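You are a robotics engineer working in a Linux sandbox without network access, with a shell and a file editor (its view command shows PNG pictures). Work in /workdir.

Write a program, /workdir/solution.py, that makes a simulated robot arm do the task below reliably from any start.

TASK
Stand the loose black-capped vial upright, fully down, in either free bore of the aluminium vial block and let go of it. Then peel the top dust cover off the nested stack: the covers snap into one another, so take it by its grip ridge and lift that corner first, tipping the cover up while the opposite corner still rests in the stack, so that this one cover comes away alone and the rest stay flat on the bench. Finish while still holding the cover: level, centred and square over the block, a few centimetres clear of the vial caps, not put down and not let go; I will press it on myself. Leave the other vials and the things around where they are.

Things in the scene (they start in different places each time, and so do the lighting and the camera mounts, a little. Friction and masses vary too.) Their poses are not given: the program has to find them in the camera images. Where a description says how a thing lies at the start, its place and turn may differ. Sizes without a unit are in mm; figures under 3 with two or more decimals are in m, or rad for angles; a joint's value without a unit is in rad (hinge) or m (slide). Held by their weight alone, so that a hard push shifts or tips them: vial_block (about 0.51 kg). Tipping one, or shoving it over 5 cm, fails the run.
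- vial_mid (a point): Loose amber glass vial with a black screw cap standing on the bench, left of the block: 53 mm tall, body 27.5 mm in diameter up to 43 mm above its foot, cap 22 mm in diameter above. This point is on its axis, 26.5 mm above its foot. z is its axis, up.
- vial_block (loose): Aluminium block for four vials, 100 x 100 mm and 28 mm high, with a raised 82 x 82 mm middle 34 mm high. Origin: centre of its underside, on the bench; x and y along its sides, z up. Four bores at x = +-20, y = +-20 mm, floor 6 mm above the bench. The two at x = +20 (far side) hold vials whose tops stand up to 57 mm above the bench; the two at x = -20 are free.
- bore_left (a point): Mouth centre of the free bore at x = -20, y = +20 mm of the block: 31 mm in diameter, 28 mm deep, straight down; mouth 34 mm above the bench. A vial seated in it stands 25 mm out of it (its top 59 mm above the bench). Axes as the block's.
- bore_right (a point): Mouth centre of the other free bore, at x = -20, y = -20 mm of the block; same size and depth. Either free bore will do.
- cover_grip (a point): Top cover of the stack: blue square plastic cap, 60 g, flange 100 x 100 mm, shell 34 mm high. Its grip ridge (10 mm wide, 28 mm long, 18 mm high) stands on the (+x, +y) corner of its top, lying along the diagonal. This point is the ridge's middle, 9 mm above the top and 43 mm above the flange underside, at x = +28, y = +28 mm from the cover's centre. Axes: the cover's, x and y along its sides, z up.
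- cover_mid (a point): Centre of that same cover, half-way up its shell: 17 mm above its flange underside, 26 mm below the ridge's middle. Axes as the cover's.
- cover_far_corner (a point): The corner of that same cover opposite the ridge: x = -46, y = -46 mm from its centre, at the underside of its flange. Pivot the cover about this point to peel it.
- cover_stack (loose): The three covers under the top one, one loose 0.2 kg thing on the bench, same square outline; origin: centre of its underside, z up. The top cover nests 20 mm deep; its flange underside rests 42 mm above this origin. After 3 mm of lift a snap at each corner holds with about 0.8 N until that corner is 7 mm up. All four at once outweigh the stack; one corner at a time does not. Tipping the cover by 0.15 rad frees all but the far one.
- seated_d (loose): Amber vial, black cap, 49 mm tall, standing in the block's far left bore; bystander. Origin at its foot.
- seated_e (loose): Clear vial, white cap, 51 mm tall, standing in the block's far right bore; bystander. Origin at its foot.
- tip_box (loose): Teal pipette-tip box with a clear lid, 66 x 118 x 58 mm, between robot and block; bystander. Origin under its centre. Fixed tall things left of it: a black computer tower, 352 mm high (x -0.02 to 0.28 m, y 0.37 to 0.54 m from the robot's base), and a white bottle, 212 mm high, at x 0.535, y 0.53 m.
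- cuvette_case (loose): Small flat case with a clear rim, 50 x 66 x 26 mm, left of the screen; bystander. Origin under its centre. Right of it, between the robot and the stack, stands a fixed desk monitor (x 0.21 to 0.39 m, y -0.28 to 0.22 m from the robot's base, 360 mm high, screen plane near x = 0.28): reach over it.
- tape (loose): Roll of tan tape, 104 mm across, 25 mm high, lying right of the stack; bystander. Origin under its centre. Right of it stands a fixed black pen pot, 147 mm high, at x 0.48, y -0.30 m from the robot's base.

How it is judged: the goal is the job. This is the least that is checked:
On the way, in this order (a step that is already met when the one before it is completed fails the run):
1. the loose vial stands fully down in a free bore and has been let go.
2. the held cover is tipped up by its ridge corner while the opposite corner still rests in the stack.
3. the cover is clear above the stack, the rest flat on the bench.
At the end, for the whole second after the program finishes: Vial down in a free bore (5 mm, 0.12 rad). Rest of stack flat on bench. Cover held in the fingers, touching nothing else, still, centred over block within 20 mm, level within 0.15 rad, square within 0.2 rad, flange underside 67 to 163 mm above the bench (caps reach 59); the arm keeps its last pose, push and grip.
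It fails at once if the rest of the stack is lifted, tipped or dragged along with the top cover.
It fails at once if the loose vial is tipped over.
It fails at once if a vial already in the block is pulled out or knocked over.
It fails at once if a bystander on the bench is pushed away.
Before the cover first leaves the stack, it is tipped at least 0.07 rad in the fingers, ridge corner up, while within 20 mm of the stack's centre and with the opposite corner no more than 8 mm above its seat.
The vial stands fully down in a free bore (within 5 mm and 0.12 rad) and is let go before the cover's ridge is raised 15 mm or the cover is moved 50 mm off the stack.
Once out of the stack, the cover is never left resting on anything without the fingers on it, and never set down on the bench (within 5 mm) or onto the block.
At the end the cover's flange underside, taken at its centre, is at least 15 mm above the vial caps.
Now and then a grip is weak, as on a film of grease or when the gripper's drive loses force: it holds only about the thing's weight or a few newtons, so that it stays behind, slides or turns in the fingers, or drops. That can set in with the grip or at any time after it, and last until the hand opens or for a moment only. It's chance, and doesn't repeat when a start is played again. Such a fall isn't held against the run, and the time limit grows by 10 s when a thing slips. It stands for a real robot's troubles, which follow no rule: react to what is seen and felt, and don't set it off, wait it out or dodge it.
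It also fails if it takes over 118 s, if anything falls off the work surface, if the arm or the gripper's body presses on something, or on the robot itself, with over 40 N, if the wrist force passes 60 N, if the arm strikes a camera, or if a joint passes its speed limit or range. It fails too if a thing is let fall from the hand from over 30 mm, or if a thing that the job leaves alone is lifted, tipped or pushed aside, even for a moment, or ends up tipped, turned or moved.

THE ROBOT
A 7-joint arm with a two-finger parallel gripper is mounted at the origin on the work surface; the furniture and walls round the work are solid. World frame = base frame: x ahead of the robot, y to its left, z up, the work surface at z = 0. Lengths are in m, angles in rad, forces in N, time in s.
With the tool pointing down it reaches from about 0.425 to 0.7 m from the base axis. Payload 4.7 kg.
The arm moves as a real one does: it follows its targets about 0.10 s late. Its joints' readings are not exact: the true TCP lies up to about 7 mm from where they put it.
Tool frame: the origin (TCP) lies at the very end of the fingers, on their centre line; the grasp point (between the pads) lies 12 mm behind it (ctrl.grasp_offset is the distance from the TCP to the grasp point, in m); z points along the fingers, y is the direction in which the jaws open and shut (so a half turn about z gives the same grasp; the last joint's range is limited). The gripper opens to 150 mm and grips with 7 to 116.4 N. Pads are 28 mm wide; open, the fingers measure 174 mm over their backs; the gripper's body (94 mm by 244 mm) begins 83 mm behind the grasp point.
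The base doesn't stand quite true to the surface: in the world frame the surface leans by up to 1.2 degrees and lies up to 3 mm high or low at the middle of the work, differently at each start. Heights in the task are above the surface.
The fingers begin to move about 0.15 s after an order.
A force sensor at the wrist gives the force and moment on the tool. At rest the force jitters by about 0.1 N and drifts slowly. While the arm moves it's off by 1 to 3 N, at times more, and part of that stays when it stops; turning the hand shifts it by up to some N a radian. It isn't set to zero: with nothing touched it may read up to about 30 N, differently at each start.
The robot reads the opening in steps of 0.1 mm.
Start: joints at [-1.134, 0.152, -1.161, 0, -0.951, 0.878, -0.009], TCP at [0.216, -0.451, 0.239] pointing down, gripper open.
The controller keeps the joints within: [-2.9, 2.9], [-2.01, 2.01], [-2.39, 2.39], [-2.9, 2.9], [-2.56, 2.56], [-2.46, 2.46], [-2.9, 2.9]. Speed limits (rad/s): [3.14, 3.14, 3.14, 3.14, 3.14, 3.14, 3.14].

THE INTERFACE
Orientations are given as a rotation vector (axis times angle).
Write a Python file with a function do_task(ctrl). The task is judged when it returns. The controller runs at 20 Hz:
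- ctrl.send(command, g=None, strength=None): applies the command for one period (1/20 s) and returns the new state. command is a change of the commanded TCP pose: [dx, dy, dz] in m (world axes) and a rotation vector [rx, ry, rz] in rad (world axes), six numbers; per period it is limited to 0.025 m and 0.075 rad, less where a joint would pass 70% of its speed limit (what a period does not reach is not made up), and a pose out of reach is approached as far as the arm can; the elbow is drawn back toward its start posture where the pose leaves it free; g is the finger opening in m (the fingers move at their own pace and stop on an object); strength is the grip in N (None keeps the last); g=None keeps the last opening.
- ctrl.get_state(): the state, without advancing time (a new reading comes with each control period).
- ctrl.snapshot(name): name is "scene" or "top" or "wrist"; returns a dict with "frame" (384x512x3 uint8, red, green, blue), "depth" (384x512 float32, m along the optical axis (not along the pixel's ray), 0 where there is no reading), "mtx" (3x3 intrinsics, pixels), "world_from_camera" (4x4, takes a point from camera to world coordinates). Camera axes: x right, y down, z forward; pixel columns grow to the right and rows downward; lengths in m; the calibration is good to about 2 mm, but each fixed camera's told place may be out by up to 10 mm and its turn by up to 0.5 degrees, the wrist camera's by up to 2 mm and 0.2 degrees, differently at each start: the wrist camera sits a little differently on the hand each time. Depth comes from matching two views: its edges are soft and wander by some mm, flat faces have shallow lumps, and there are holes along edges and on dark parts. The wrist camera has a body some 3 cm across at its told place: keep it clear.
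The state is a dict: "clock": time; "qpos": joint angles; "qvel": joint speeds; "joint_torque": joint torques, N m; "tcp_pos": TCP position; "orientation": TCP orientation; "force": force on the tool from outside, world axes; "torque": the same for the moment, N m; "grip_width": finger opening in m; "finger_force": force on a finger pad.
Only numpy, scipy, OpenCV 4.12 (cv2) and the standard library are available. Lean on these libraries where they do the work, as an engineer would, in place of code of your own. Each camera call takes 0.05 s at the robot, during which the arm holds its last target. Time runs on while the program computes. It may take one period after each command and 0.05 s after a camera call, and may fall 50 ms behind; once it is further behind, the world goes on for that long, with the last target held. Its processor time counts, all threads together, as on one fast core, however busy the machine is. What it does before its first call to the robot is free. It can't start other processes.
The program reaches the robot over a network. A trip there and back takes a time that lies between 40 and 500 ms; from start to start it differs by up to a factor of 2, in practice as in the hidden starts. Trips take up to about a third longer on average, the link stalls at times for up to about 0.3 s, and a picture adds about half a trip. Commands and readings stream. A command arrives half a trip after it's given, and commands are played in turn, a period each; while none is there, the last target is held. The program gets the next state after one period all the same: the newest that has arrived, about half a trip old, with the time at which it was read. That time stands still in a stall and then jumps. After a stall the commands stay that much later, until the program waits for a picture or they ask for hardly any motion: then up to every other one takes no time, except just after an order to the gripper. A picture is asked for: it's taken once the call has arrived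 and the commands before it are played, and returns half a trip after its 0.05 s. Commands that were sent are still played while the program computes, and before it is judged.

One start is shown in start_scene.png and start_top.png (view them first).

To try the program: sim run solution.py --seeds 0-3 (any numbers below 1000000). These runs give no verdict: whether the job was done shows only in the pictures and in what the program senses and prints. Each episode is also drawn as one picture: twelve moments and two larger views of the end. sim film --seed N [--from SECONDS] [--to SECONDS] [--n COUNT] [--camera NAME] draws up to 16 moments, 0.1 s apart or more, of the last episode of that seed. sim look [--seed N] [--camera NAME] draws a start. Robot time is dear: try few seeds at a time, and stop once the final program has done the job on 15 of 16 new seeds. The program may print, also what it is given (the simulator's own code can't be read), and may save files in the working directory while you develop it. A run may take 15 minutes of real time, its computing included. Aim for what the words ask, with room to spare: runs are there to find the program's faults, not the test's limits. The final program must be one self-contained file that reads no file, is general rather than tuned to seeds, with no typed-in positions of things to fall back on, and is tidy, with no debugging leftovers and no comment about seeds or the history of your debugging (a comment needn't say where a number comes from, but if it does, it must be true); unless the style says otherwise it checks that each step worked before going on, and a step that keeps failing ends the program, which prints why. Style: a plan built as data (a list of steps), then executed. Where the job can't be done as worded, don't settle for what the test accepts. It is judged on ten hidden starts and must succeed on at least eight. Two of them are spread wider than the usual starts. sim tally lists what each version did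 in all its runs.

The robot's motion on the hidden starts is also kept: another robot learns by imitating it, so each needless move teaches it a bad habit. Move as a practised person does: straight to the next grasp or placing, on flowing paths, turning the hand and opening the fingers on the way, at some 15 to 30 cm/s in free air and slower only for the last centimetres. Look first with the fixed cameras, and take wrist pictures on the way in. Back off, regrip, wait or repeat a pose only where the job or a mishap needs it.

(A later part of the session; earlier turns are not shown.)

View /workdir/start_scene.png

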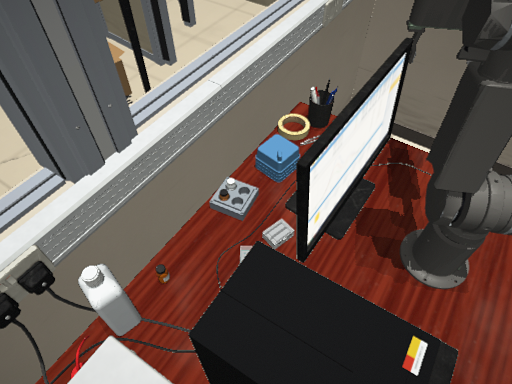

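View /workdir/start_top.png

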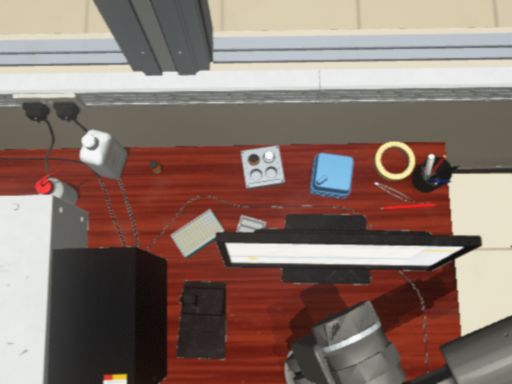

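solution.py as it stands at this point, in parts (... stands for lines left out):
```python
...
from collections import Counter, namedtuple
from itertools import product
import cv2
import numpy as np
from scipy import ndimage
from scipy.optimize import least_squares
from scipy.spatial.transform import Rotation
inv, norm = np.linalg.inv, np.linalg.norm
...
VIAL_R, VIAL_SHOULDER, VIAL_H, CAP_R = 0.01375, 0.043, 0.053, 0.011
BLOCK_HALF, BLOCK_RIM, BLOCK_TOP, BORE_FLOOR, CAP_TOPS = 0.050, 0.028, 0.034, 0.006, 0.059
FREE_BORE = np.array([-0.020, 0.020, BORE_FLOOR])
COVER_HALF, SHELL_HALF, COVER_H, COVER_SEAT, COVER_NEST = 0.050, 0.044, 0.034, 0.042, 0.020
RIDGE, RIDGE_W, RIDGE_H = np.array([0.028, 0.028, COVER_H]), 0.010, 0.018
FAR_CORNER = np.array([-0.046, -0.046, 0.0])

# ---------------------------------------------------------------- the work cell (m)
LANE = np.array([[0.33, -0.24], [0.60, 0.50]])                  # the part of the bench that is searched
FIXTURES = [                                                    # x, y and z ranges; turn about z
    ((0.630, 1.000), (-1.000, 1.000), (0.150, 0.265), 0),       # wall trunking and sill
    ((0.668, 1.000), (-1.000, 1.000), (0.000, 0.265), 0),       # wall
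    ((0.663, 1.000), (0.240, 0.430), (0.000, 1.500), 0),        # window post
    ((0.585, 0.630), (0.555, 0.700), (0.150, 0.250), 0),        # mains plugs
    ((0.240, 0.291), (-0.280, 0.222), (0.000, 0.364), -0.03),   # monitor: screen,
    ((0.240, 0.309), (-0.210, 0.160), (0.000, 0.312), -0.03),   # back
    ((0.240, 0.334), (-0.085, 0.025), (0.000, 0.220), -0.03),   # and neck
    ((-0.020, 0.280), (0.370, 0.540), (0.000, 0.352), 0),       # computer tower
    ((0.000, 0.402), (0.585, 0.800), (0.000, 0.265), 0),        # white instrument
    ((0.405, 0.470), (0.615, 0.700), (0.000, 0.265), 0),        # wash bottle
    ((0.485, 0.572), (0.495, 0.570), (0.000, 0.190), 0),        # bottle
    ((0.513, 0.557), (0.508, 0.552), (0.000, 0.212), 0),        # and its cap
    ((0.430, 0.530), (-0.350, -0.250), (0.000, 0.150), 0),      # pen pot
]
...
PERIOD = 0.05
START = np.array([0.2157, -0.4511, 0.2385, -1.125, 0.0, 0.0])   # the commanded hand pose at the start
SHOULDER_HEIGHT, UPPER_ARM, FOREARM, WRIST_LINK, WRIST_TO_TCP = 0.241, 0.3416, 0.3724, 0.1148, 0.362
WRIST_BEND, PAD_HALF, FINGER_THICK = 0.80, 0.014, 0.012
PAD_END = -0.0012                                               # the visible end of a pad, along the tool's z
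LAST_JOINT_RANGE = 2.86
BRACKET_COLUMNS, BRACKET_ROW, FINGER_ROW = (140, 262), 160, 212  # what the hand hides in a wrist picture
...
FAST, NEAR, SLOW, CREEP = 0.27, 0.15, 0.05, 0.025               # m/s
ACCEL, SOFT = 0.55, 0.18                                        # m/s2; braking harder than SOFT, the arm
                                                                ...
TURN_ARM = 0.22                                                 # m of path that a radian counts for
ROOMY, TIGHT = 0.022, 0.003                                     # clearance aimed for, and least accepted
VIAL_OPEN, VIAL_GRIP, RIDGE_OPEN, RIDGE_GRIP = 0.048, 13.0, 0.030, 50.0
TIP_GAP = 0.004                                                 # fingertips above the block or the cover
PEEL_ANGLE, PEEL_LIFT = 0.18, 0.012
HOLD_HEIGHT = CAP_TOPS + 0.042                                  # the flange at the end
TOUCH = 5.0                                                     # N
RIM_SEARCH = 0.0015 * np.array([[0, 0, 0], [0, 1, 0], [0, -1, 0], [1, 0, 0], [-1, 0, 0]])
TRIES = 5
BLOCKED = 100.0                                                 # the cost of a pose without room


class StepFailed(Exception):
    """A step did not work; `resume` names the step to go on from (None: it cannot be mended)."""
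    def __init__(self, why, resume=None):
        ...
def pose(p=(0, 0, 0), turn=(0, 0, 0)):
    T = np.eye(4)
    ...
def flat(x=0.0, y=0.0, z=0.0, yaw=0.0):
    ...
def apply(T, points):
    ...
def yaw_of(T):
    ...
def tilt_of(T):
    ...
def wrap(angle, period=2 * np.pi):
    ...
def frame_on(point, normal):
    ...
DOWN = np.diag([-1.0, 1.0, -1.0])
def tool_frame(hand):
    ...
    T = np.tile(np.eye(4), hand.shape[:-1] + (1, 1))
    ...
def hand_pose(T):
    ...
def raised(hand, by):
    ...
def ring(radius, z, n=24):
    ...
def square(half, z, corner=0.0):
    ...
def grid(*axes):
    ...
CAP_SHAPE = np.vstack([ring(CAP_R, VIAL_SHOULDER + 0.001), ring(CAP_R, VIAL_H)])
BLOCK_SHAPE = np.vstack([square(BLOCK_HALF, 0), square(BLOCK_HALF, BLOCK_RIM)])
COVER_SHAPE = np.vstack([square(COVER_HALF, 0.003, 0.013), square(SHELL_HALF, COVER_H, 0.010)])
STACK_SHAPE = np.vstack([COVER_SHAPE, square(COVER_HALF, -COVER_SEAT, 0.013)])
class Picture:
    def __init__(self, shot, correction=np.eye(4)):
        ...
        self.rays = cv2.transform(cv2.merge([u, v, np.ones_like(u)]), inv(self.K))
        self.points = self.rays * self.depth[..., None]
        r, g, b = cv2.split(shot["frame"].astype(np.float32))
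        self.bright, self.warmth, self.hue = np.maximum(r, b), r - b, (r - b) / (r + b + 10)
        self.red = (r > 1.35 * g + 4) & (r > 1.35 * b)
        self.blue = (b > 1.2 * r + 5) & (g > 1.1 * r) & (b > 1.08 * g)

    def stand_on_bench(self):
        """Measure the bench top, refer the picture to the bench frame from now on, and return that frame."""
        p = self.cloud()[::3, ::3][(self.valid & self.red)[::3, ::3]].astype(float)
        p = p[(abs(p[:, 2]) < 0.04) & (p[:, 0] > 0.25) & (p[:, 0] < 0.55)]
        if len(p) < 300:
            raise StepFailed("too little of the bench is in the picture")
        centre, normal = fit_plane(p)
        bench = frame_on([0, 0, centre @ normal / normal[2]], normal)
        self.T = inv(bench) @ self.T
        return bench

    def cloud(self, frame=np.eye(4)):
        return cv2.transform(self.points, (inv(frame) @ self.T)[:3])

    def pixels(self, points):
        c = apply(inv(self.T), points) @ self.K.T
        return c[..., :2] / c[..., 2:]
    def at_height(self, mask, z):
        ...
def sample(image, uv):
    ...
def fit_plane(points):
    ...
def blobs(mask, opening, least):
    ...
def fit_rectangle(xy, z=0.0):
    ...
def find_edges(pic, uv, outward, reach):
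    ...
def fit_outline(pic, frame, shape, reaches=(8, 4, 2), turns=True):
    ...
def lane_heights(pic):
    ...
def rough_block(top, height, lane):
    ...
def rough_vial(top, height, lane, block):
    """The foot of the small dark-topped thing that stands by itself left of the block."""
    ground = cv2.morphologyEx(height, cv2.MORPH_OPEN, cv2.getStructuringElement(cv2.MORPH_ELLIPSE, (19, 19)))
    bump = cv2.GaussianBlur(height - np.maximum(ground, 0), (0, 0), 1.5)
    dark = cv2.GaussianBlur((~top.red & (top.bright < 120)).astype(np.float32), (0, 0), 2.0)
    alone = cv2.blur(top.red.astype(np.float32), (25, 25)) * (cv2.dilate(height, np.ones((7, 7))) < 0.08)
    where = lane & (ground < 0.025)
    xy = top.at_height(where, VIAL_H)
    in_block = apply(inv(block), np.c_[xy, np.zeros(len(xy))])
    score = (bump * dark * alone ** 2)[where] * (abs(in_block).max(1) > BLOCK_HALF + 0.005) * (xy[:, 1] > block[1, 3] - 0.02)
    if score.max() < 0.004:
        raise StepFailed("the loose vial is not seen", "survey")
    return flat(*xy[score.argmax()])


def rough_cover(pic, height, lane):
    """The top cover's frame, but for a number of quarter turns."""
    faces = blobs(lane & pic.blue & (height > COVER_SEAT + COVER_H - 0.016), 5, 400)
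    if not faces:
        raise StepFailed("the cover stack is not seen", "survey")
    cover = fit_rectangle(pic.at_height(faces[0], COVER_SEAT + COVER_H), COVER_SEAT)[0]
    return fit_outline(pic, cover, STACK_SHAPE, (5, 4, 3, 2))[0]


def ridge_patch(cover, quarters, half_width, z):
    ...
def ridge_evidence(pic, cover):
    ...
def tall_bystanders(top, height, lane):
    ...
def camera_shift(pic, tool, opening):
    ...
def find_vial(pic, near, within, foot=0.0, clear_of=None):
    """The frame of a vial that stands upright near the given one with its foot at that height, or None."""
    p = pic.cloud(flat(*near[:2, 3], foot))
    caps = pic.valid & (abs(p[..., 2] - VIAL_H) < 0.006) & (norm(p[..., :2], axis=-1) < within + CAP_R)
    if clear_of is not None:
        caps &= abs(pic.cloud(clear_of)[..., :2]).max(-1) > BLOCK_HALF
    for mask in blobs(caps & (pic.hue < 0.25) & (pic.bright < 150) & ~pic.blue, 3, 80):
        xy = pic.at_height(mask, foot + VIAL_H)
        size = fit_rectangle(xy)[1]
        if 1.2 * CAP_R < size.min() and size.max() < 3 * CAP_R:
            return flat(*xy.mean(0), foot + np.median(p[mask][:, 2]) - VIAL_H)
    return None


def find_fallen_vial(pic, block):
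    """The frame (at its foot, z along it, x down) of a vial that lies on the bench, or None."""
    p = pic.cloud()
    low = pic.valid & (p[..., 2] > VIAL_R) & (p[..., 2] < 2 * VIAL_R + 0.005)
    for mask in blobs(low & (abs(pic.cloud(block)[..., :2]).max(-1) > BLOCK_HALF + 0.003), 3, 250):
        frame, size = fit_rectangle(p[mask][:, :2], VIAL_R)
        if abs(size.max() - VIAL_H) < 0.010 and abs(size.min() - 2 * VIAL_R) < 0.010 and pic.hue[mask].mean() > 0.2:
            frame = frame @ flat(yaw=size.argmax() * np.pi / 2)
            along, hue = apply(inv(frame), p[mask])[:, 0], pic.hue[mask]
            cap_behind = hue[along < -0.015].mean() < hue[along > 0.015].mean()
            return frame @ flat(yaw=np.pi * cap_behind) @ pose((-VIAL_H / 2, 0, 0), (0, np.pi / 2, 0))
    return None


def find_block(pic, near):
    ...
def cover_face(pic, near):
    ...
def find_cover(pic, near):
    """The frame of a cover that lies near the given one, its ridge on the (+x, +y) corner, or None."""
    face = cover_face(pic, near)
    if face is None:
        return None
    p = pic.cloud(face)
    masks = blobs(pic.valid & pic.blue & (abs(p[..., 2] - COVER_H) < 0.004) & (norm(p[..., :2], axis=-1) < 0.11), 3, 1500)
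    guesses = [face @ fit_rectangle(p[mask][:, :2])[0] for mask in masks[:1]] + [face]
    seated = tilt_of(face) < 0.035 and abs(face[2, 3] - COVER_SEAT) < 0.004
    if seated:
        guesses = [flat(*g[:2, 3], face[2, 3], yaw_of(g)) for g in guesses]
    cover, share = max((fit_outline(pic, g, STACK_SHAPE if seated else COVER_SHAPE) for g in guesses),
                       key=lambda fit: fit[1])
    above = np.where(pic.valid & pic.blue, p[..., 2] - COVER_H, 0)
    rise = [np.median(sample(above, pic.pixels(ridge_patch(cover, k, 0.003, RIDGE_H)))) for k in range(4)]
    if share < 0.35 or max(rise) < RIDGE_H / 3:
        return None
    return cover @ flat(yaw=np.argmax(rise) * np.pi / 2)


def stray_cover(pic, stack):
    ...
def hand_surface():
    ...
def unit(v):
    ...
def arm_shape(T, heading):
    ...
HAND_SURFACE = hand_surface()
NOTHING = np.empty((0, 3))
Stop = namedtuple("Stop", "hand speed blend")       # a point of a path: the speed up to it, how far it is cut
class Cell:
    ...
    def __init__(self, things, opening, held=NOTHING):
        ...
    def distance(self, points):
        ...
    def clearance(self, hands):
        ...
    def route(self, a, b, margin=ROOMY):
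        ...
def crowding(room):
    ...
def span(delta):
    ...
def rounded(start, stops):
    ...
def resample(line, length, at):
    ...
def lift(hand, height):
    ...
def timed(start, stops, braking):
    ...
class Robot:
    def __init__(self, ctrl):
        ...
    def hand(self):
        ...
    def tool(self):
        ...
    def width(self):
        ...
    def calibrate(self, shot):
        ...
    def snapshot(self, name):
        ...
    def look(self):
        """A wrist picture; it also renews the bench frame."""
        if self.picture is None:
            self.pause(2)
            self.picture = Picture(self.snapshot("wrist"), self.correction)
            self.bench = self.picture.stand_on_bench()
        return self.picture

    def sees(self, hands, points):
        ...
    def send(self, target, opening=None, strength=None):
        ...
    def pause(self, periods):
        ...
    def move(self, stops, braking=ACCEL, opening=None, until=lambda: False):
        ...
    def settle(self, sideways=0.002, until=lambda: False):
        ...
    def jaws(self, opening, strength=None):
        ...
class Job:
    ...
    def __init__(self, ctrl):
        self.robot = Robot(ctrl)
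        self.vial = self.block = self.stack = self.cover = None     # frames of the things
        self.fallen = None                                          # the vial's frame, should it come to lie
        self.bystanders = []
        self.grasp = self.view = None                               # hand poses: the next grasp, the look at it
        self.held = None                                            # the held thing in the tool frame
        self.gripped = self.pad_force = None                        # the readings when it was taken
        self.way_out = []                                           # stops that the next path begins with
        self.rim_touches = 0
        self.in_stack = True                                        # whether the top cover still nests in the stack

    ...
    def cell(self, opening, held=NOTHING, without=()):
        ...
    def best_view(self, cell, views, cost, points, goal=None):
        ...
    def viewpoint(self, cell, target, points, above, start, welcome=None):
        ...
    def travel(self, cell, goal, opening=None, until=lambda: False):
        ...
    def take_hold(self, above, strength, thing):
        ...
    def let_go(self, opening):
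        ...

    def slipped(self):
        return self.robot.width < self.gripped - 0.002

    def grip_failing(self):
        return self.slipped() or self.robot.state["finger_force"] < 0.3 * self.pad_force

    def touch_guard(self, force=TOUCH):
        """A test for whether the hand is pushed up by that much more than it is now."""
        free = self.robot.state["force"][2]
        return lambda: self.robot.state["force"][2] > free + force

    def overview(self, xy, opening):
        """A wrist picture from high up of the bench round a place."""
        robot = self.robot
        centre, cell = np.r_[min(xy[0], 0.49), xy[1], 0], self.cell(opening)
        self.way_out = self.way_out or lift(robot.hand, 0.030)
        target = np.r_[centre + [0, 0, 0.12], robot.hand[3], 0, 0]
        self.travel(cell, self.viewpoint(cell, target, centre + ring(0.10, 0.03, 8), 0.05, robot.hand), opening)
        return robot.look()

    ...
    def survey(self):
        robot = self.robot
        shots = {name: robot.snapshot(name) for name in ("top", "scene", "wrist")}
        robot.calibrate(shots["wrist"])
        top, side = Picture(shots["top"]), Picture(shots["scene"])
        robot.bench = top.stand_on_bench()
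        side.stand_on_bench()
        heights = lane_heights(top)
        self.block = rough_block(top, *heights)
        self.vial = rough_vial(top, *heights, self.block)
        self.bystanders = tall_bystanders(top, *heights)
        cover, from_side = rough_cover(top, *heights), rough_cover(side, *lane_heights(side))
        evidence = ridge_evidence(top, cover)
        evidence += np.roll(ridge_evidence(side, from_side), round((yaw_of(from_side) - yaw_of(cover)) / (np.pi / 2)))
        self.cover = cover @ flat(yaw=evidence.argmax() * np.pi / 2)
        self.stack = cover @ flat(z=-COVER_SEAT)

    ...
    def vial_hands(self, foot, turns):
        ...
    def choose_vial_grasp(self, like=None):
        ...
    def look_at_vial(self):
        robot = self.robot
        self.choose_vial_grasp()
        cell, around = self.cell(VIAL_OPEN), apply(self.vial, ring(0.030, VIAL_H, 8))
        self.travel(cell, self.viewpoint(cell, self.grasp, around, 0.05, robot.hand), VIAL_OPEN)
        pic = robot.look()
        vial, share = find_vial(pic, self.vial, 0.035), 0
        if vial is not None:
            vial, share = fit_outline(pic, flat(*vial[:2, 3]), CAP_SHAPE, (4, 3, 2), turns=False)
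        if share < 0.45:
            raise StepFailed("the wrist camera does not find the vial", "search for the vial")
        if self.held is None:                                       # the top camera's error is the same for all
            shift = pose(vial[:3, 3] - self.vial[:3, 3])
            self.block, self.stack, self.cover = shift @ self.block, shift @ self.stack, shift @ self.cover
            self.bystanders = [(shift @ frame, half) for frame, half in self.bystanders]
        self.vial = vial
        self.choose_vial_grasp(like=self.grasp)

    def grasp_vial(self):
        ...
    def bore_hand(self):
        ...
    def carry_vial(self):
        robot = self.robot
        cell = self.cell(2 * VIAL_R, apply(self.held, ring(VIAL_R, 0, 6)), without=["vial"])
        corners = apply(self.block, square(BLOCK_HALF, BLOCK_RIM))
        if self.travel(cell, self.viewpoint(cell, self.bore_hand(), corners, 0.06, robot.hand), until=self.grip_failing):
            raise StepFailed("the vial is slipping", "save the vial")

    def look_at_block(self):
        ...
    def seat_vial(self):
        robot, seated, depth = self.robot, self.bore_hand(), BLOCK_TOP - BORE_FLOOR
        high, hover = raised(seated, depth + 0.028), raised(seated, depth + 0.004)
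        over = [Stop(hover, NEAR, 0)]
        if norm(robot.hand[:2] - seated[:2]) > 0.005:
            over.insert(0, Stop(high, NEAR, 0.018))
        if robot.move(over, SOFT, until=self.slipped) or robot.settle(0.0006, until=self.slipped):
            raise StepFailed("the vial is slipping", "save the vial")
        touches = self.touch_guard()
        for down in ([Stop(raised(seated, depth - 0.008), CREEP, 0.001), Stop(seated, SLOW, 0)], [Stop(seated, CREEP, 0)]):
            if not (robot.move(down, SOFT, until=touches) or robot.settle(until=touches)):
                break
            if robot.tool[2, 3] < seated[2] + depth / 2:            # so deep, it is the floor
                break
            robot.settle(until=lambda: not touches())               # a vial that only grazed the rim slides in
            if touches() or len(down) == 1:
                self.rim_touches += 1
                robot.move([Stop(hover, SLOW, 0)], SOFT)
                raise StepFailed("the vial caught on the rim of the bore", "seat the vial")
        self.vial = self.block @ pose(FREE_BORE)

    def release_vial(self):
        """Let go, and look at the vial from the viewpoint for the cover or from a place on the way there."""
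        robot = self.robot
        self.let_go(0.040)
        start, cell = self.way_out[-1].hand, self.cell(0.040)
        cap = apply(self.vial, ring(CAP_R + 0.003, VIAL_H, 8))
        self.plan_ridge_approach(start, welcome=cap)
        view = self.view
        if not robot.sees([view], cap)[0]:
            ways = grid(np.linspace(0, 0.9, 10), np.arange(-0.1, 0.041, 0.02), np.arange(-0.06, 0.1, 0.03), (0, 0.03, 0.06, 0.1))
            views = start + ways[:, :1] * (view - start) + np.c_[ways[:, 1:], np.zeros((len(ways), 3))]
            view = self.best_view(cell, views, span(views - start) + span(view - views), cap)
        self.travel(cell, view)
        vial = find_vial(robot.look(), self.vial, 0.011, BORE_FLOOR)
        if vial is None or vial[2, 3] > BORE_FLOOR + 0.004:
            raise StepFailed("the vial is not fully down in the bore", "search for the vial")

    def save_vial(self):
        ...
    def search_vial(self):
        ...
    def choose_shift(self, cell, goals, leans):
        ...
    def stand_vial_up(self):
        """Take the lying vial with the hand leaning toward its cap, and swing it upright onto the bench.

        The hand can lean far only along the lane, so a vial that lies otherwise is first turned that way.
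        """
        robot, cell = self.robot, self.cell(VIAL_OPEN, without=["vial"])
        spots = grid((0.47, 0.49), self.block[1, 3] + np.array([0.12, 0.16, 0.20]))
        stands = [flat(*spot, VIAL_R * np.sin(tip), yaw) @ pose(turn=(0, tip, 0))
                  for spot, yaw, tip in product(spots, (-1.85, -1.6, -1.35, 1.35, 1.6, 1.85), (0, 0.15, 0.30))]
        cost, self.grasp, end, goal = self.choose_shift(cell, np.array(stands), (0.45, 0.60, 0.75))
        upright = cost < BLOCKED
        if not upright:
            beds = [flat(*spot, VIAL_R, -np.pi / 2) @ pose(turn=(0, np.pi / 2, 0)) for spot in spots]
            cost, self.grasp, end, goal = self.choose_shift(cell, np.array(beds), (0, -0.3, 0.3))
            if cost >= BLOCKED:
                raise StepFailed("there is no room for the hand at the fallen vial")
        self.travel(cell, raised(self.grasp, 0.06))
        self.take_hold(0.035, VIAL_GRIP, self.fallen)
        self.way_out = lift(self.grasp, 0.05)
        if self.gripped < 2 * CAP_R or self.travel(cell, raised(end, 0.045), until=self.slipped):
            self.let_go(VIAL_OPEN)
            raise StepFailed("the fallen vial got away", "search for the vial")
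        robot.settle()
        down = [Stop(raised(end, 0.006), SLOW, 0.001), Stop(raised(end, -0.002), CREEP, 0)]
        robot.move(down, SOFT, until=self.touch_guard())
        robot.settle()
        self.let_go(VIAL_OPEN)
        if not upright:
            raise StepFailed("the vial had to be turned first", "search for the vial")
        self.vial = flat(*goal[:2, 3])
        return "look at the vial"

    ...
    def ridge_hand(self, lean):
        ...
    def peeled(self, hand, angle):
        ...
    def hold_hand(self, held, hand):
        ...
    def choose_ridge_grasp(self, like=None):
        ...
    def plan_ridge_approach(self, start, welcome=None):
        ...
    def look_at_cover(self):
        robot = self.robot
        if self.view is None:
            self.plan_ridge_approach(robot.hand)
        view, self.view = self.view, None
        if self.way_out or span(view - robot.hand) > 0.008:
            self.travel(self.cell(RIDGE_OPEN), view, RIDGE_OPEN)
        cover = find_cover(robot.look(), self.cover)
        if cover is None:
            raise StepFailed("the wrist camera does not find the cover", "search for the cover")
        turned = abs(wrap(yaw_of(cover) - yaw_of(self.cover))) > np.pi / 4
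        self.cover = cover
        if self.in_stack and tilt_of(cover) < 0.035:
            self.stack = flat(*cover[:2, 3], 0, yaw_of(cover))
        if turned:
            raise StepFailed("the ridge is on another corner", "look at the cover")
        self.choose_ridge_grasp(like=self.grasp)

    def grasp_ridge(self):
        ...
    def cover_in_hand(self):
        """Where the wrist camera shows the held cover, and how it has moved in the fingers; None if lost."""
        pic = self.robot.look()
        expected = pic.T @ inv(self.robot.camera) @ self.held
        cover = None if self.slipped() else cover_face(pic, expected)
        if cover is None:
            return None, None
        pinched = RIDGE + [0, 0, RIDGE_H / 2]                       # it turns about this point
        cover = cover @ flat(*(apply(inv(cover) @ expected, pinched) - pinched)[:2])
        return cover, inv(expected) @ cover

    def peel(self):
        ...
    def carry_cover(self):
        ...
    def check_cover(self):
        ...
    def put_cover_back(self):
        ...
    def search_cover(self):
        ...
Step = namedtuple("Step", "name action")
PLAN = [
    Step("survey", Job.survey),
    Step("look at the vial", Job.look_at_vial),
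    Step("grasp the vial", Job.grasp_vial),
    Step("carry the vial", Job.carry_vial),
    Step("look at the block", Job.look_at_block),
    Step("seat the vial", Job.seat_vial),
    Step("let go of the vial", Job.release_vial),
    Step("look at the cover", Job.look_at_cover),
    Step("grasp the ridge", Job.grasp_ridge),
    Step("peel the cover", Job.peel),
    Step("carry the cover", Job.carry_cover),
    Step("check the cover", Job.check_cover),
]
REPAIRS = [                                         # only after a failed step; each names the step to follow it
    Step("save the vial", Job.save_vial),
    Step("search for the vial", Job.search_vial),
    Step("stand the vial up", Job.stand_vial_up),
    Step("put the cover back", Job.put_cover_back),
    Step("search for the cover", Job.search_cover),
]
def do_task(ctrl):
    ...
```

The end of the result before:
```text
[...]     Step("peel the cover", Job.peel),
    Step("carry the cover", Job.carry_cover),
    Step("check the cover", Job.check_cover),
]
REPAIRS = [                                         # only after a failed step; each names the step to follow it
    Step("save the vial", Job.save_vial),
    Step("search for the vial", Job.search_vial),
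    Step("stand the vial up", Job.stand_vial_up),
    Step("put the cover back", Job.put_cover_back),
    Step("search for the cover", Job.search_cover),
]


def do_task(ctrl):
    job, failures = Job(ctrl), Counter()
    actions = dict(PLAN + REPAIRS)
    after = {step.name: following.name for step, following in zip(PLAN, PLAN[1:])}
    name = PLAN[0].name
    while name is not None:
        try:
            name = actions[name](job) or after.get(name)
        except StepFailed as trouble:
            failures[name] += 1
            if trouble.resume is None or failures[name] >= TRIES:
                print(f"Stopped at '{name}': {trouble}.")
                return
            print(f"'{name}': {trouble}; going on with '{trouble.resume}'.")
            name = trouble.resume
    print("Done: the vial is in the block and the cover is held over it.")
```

```bash
cd /workdir; export OMP_NUM_THREADS=1 OPENBLAS_NUM_THREADS=1; python3 - <<'E'
s=open('solution.py').read()
def rep(a,b):
    global s
    assert s.count(a)==1,a
    s=s.replace(a,b)
i=s.index("        for down in ([Stop");j=s.index("    def release_vial")
s=s[:i]+'''
        def blocked(stops, above):
            touched = robot.move(stops, SOFT, until=touches) or robot.settle(until=touches)
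            return touched and robot.tool[2, 3] > seated[2] + above

        if blocked([Stop(raised(seated, depth - 0.008), CREEP, 0.001), Stop(seated, SLOW, 0)], depth / 2):
            robot.settle(until=lambda: not touches())               # a vial that only grazed the rim slides in
            if touches() or blocked([Stop(seated, CREEP, 0)], 0.005):
                self.rim_touches += 1
                robot.move([Stop(hover, SLOW, 0)], SOFT)
                raise StepFailed("the vial caught on the rim of the bore", "seat the vial")
        self.vial = self.block @ pose(FREE_BORE)

'''+s[j:]
i=s.index("    def stand_on_bench");j=s.index("    def cloud(")
s=s[:i]+'''    def stand_on_bench(self, bench=np.eye(4)):
        """Measure the bench top, refer the picture to the bench frame from now on, and return that frame.

        If too little of the bench is in the picture, the given frame is kept.
        """
        p = self.cloud()[::3, ::3][(self.valid & self.red)[::3, ::3]].astype(float)
        p = p[(abs(p[:, 2]) < 0.04) & (p[:, 0] > 0.25) & (p[:, 0] < 0.55)]
        if len(p) > 500:
            centre, normal = fit_plane(p)
            bench = frame_on([0, 0, centre @ normal / normal[2]], normal)
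        self.T = inv(bench) @ self.T
        return bench

'''+s[j:]
rep("self.picture.stand_on_bench()","self.picture.stand_on_bench(self.bench)")
rep('''"""The top cover's frame, but for a number of quarter turns."""''','''"""The top cover's frame, but for a number of quarter turns, or None."""''')
rep('''        raise StepFailed("the cover stack is not seen", "survey")
''','''        return None
''')
rep('''        evidence = ridge_evidence(top, cover)
        evidence += np.roll(ridge_evidence(side, from_side), round((yaw_of(from_side) - yaw_of(cover)) / (np.pi / 2)))
''','''        if cover is None:
            raise StepFailed("the cover stack is not seen", "survey")
        evidence = ridge_evidence(top, cover)
        if from_side is not None:
            quarters = round((yaw_of(from_side) - yaw_of(cover)) / (np.pi / 2))
            evidence += np.roll(ridge_evidence(side, from_side), quarters)
''')
rep("the top camera's error is the same for all","the rough layout is all off by much the same")
rep("FIXTURES = [ ","LANE_MIDDLE = 0.48                                              # the x at which the hand has most room\nFIXTURES = [ ")
rep("min(xy[0], 0.49)","min(xy[0], LANE_MIDDLE + 0.01)")
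rep("grid((0.47, 0.49), self","grid(LANE_MIDDLE + np.array([-0.01, 0.01]), self")
rep("def touch_guard(self, force=TOUCH):","def touch_guard(self):")
rep("is pushed up by that much more than it is now","has come to be pushed up more than it is now")
rep("> free + force","> free + TOUCH")
rep('''grid(np.linspace(0, 0.9, 10), np.arange(-0.1, 0.041, 0.02), np.arange(-0.06, 0.1, 0.03), (0, 0.03, 0.06, 0.1))''','''grid(np.linspace(0, 0.9, 10),                    # how far along, and how far off in x, y and z
                        np.arange(-0.1, 0.041, 0.02), np.arange(-0.06, 0.1, 0.03), (0, 0.03, 0.06, 0.1))''')
rep('''        if self.travel(cell, self.viewpoint(cell, self.bore_hand(), corners, 0.06, robot.hand), until=self.grip_failing):''','''        view = self.viewpoint(cell, self.bore_hand(), corners, 0.06, robot.hand)
        if self.travel(cell, view, until=self.grip_failing):''')
rep('''    masks = blobs(pic.valid & pic.blue & (abs(p[..., 2] - COVER_H) < 0.004) & (norm(p[..., :2], axis=-1) < 0.11), 3, 1500)
''','''    in_face = (abs(p[..., 2] - COVER_H) < 0.004) & (norm(p[..., :2], axis=-1) < 0.11)
    masks = blobs(pic.valid & pic.blue & in_face, 3, 1500)
''')
rep('''    score = (bump * dark * alone ** 2)[where] * (abs(in_block).max(1) > BLOCK_HALF + 0.005) * (xy[:, 1] > block[1, 3] - 0.02)
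''','''    beside = (abs(in_block).max(1) > BLOCK_HALF + 0.005) & (xy[:, 1] > block[1, 3] - 0.02)
    score = (bump * dark * alone ** 2)[where] * beside
''')
rep("# the readings when it was taken","# the opening and the grip it was taken with")
rep("[1, 0, 0], [-1, 0, 0]])","[1, 0, 0], [-1, 0, 0]])  # aims in the bore")
open('solution.py','w').write(s)
E
awk 'length>120{print FNR}' solution.py; python3 fuzz.py 400 480 | tail -4; python3 t4.py 2>&1 | grep -cE "FAIL|Error"; sim run solution.py --seeds 100-103
```

```text
418 V[0.547 0.397] B[0.473 0.102]0.17 C[ 0.504 -0.041] d-126 Done: the vial is in the block and the cover is held over it. room 3 seat the vial things 3 seat the vial
423 V[0.499 0.453] B[0.497 0.162]0.25 C[ 0.494 -0.027] d39 Done: the vial is in the block and the cover is held over it. room 4 carry the vial things 3 seat the vial
done 80 80 room pct [0.005 0.012 0.022] time/cpu/step/turn [[21.375  0.356  0.013  0.049]
 [23.95   0.643  0.013  0.061]]
1
seed 100: ran (28.49 s, 0.18 s of it while the program computed)
  peaks (forces smoothed over 0.04 s; joint_speed as a share of its limit): {'wrist_N': 12.25, 'joint_speed': 0.4}
  printed:
    The cover is 45 mm above the caps, 3 mm off centre, 0.00 rad off level and 0.00 rad off square.
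    Done: the vial is in the block and the cover is held over it.
seed 101: ran (31.36 s, 0.26 s of it while the program computed)
  peaks (forces smoothed over 0.04 s; joint_speed as a share of its limit): {'wrist_N': 14.8, 'joint_speed': 0.28}
  printed:
    The cover is 44 mm above the caps, 5 mm off centre, 0.00 rad off level and 0.01 rad off square.
    Done: the vial is in the block and the cover is held over it.
seed 102: ran (28.84 s, 0.28 s of it while the program computed)
  peaks (forces smoothed over 0.04 s; joint_speed as a share of its limit): {'wrist_N': 16.71, 'joint_speed': 0.34}
  printed:
    The cover is 44 mm above the caps, 2 mm off centre, 0.01 rad off level and 0.00 rad off square.
    Done: the vial is in the block and the cover is held over it.
seed 103: ran (28.62 s, 0.3 s of it while the program computed)
  peaks (forces smoothed over 0.04 s; joint_speed as a share of its limit): {'wrist_N': 13.25, 'joint_speed': 0.37}
  printed:
    The cover is 44 mm above the caps, 4 mm off centre, 0.01 rad off level and 0.00 rad off square.
    Done: the vial is in the block and the cover is held over it.
seed 100 drawn, picture: /workdir/pics/film_52_100.png
seed 101 drawn, picture: /workdir/pics/film_52_101.png
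seed 102 drawn, picture: /workdir/pics/film_52_102.png
seed 103 drawn, picture: /workdir/pics/film_52_103.png
4 run
```

```bash
cd /workdir && sim run solution.py --seeds 104-107 2>&1 | tail -60; ls pics | tail
```

View /workdir/pics/film_52_100.png

```text
seed 104: ran (29.61 s, 0.47 s of it while the program computed)
  peaks (forces smoothed over 0.04 s; joint_speed as a share of its limit): {'wrist_N': 15.62, 'joint_speed': 0.3}
  printed:
    The cover is 45 mm above the caps, 2 mm off centre, 0.01 rad off level and 0.01 rad off square.
    Done: the vial is in the block and the cover is held over it.
seed 105: ran (32.41 s, 0.26 s of it while the program computed)
  peaks (forces smoothed over 0.04 s; joint_speed as a share of its limit): {'wrist_N': 16.0, 'joint_speed': 0.28}
  printed:
    The cover is 45 mm above the caps, 3 mm off centre, 0.00 rad off level and 0.01 rad off square.
    Done: the vial is in the block and the cover is held over it.
seed 106: ran (28.53 s, 0.36 s of it while the program computed)
  peaks (forces smoothed over 0.04 s; joint_speed as a share of its limit): {'wrist_N': 12.32, 'joint_speed': 0.29}
  printed:
    The cover is 46 mm above the caps, 1 mm off centre, 0.00 rad off level and 0.00 rad off square.
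    Done: the vial is in the block and the cover is held over it.
seed 107: ran (29.73 s, 0.39 s of it while the program computed)
  peaks (forces smoothed over 0.04 s; joint_speed as a share of its limit): {'wrist_N': 10.28, 'joint_speed': 0.37}
  printed:
    The cover is 44 mm above the caps, 2 mm off centre, 0.00 rad off level and 0.01 rad off square.
    Done: the vial is in the block and the cover is held over it.
seed 104 drawn, picture: /workdir/pics/film_56_104.png
seed 105 drawn, picture: /workdir/pics/film_56_105.png
seed 106 drawn, picture: /workdir/pics/film_56_106.png
seed 107 drawn, picture: /workdir/pics/film_56_107.png
4 run
film_52_101.png
film_52_102.png
film_52_103.png
film_56_104.png
film_56_105.png
film_56_106.png
film_56_107.png
film_9_0.png
part_0_0.png
part_1_9.png
```

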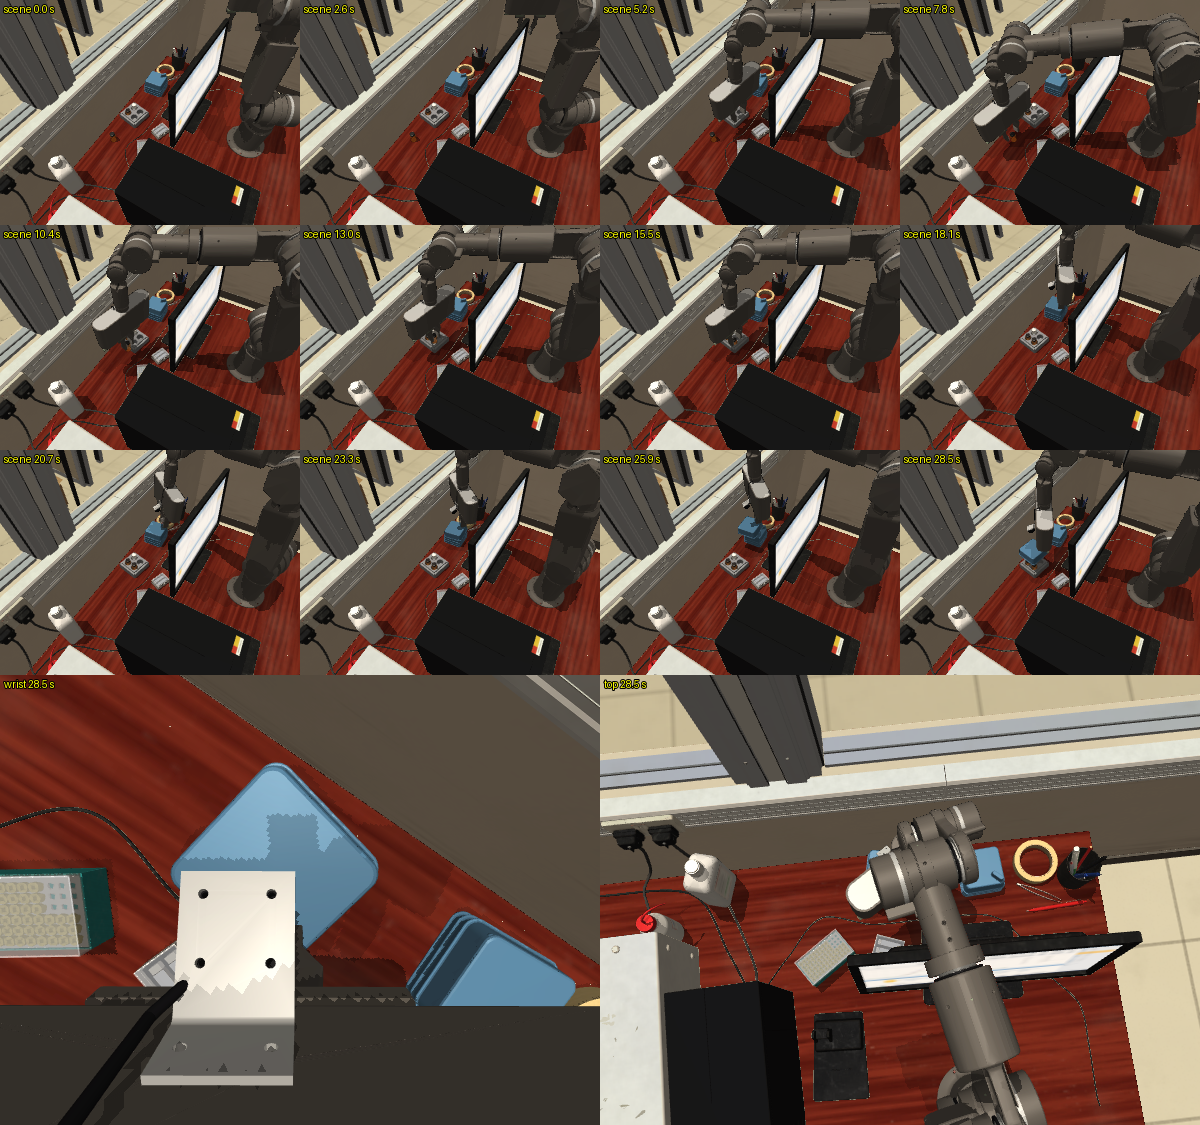

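```bash
cd /workdir && sim run solution.py --seeds 108-111 2>&1 | tail -60
```

```bash
cd /workdir && export OMP_NUM_THREADS=1 OPENBLAS_NUM_THREADS=1; cat t4.py; python3 t4.py 2>&1 | tail -8
```

```text
seed 108: ran (27.31 s, 0.34 s of it while the program computed)
  peaks (forces smoothed over 0.04 s; joint_speed as a share of its limit): {'wrist_N': 15.03, 'joint_speed': 0.24}
  printed:
    The cover is 44 mm above the caps, 3 mm off centre, 0.01 rad off level and 0.00 rad off square.
    Done: the vial is in the block and the cover is held over it.
seed 109: ran (30.24 s, 0.28 s of it while the program computed)
  peaks (forces smoothed over 0.04 s; joint_speed as a share of its limit): {'wrist_N': 9.41, 'joint_speed': 0.41}
  printed:
    The cover is 44 mm above the caps, 0 mm off centre, 0.01 rad off level and 0.00 rad off square.
    Done: the vial is in the block and the cover is held over it.
seed 110: ran (27.31 s, 0.3 s of it while the program computed)
  peaks (forces smoothed over 0.04 s; joint_speed as a share of its limit): {'wrist_N': 12.92, 'joint_speed': 0.2}
  printed:
    The cover is 46 mm above the caps, 2 mm off centre, 0.00 rad off level and 0.00 rad off square.
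    Done: the vial is in the block and the cover is held over it.
seed 111: ran (28.77 s, 0.34 s of it while the program computed)
  peaks (forces smoothed over 0.04 s; joint_speed as a share of its limit): {'wrist_N': 5.65, 'joint_speed': 0.36}
  printed:
    The cover is 44 mm above the caps, 6 mm off centre, 0.01 rad off level and 0.00 rad off square.
    Done: the vial is in the block and the cover is held over it.
seed 108 drawn, picture: /workdir/pics/film_60_108.png
seed 109 drawn, picture: /workdir/pics/film_60_109.png
seed 110 drawn, picture: /workdir/pics/film_60_110.png
seed 111 drawn, picture: /workdir/pics/film_60_111.png
4 run
```

```text
import solution as S,pickle,time,sys,numpy as np
from solution import *
import ik as K
np.set_printoptions(precision=3,suppress=True,linewidth=200)
def armroom(cell,hands,q):
    out=[]
    for h in hands:
        T=tool_frame(h);q=K.ik(T[:3,3],T[:3,:3],q);a,M,o,ax,Ms=K.fk(q)
        c=lambda r,ys,z:np.array([[r*np.cos(t),y,z+r*np.sin(t)] for t in np.arange(12)*np.pi/6 for y in ys])
        P=np.vstack([np.vstack([c(.043,(-.07,0,.065),0),c(.034,(-.125,-.06,.015),.115)])@Ms[4].T+o[4],np.vstack([ring(.043,z,8) for z in np.linspace(-.1,.15,8)])@Ms[3].T+o[3]])
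        out.append((cell.distance(P).min(),q[6]))
    out=np.array(out);return out[:,0].min(),abs(out[:,1]).max()
class C:
    def __init__(s,D):s.D=D
    def get_state(s):return s.D['s']
    def snapshot(s,n):return s.D[n]
for i in map(int,sys.argv[1:]) if sys.argv[1:] else range(28):
    j=Job(C(pickle.load(open(f'd/s{i}.pkl','rb'))));r=j.robot;t=time.process_time();j.survey();print(i,f'survey {time.process_time()-t:.2f}',j.vial[:2,3],j.block[:2,3],j.cover[:2,3],round(np.degrees(yaw_of(j.cover))+45),len(j.bystanders))
    def rep(n,cell,target,view):
        global t
        st=cell.route(r.hand,view);dt=time.process_time()-t;P=timed(r.hand,st);bare=Cell([],.03)
        print('   ',n,f'{dt:.2f}s',target[:5],f'room {bare.clearance(target)[0]:.3f}','view',(view-target)[:3],f'path {len(st)} {len(P)*.05:.1f}s room {cell.clearance(P).min():.3f}','arm',np.array(armroom(bare,[view,target],np.array([0,.2,-1.3,0,-.9,.7,-target[3]]))))
        r.command=r.bench@tool_frame(raised(target,.055));t=time.process_time()
    try:
        t=time.process_time();j.choose_vial_grasp();c=j.cell(.048);rep('vial',c,j.grasp,j.viewpoint(c,j.grasp,apply(j.vial,ring(.03,VIAL_H,8)),.05))
        j.held=inv(tool_frame(j.grasp))@j.vial;c=j.cell(.0275,apply(j.held,ring(VIAL_R,0,6)),without=['vial']);b=j.bore_hand();rep('bore',c,b,j.viewpoint(c,b,apply(j.block,square(.05,.028)),.06))
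        j.vial=j.block@pose(FREE_BORE);c=j.cell(.04);v=j.viewpoint(c,b,apply(j.vial,ring(.014,VIAL_H,8)),.07);r.command=r.bench@tool_frame(v);t=time.process_time()
        j.choose_ridge_grasp();c=j.cell(.03);rep('ridge',c,j.grasp,j.viewpoint(c,j.grasp,apply(j.cover,np.vstack([square(SHELL_HALF,COVER_H,.01),RIDGE+ring(.02,RIDGE_H,6)])),.05))
        j.held=inv(tool_frame(j.grasp))@j.cover;p=j.peeled(j.grasp,.18);r.command=r.bench@tool_frame(raised(p,.052));h=j.hold_hand(j.held,p)[0]
        pr=Cell([],.01).clearance(p)[0],armroom(Cell([],.01),[p],np.array([0,.2,-1.3,0,-.9,.7,-p[3]]));t=time.process_time()
        rep(f'hold(peel {pr[0]:.3f} {pr[1][0]:.3f})',j.cell(.01,apply(j.held,square(.05,0,.013)),without=['cover']),h,h)
    except StepFailed as e: print('    FAIL',e)
0 survey 0.35 [0.539 0.33 ] [0.52  0.169] [ 0.518 -0.084] 126 1
Traceback (most recent call last):
  File "/workdir/t4.py", line 25, in <module>
    t=time.process_time();j.choose_vial_grasp();c=j.cell(.048);rep('vial',c,j.grasp,j.viewpoint(c,j.grasp,apply(j.vial,ring(.03,VIAL_H,8)),.05))
                                                                                    ~~~~~~~~~~~^^^^^^^^^^^^^^^^^^^^^^^^^^^^^^^^^^^^^^^^^^^^^^^^
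TypeError: Job.viewpoint() missing 1 required positional argument: 'start'
```

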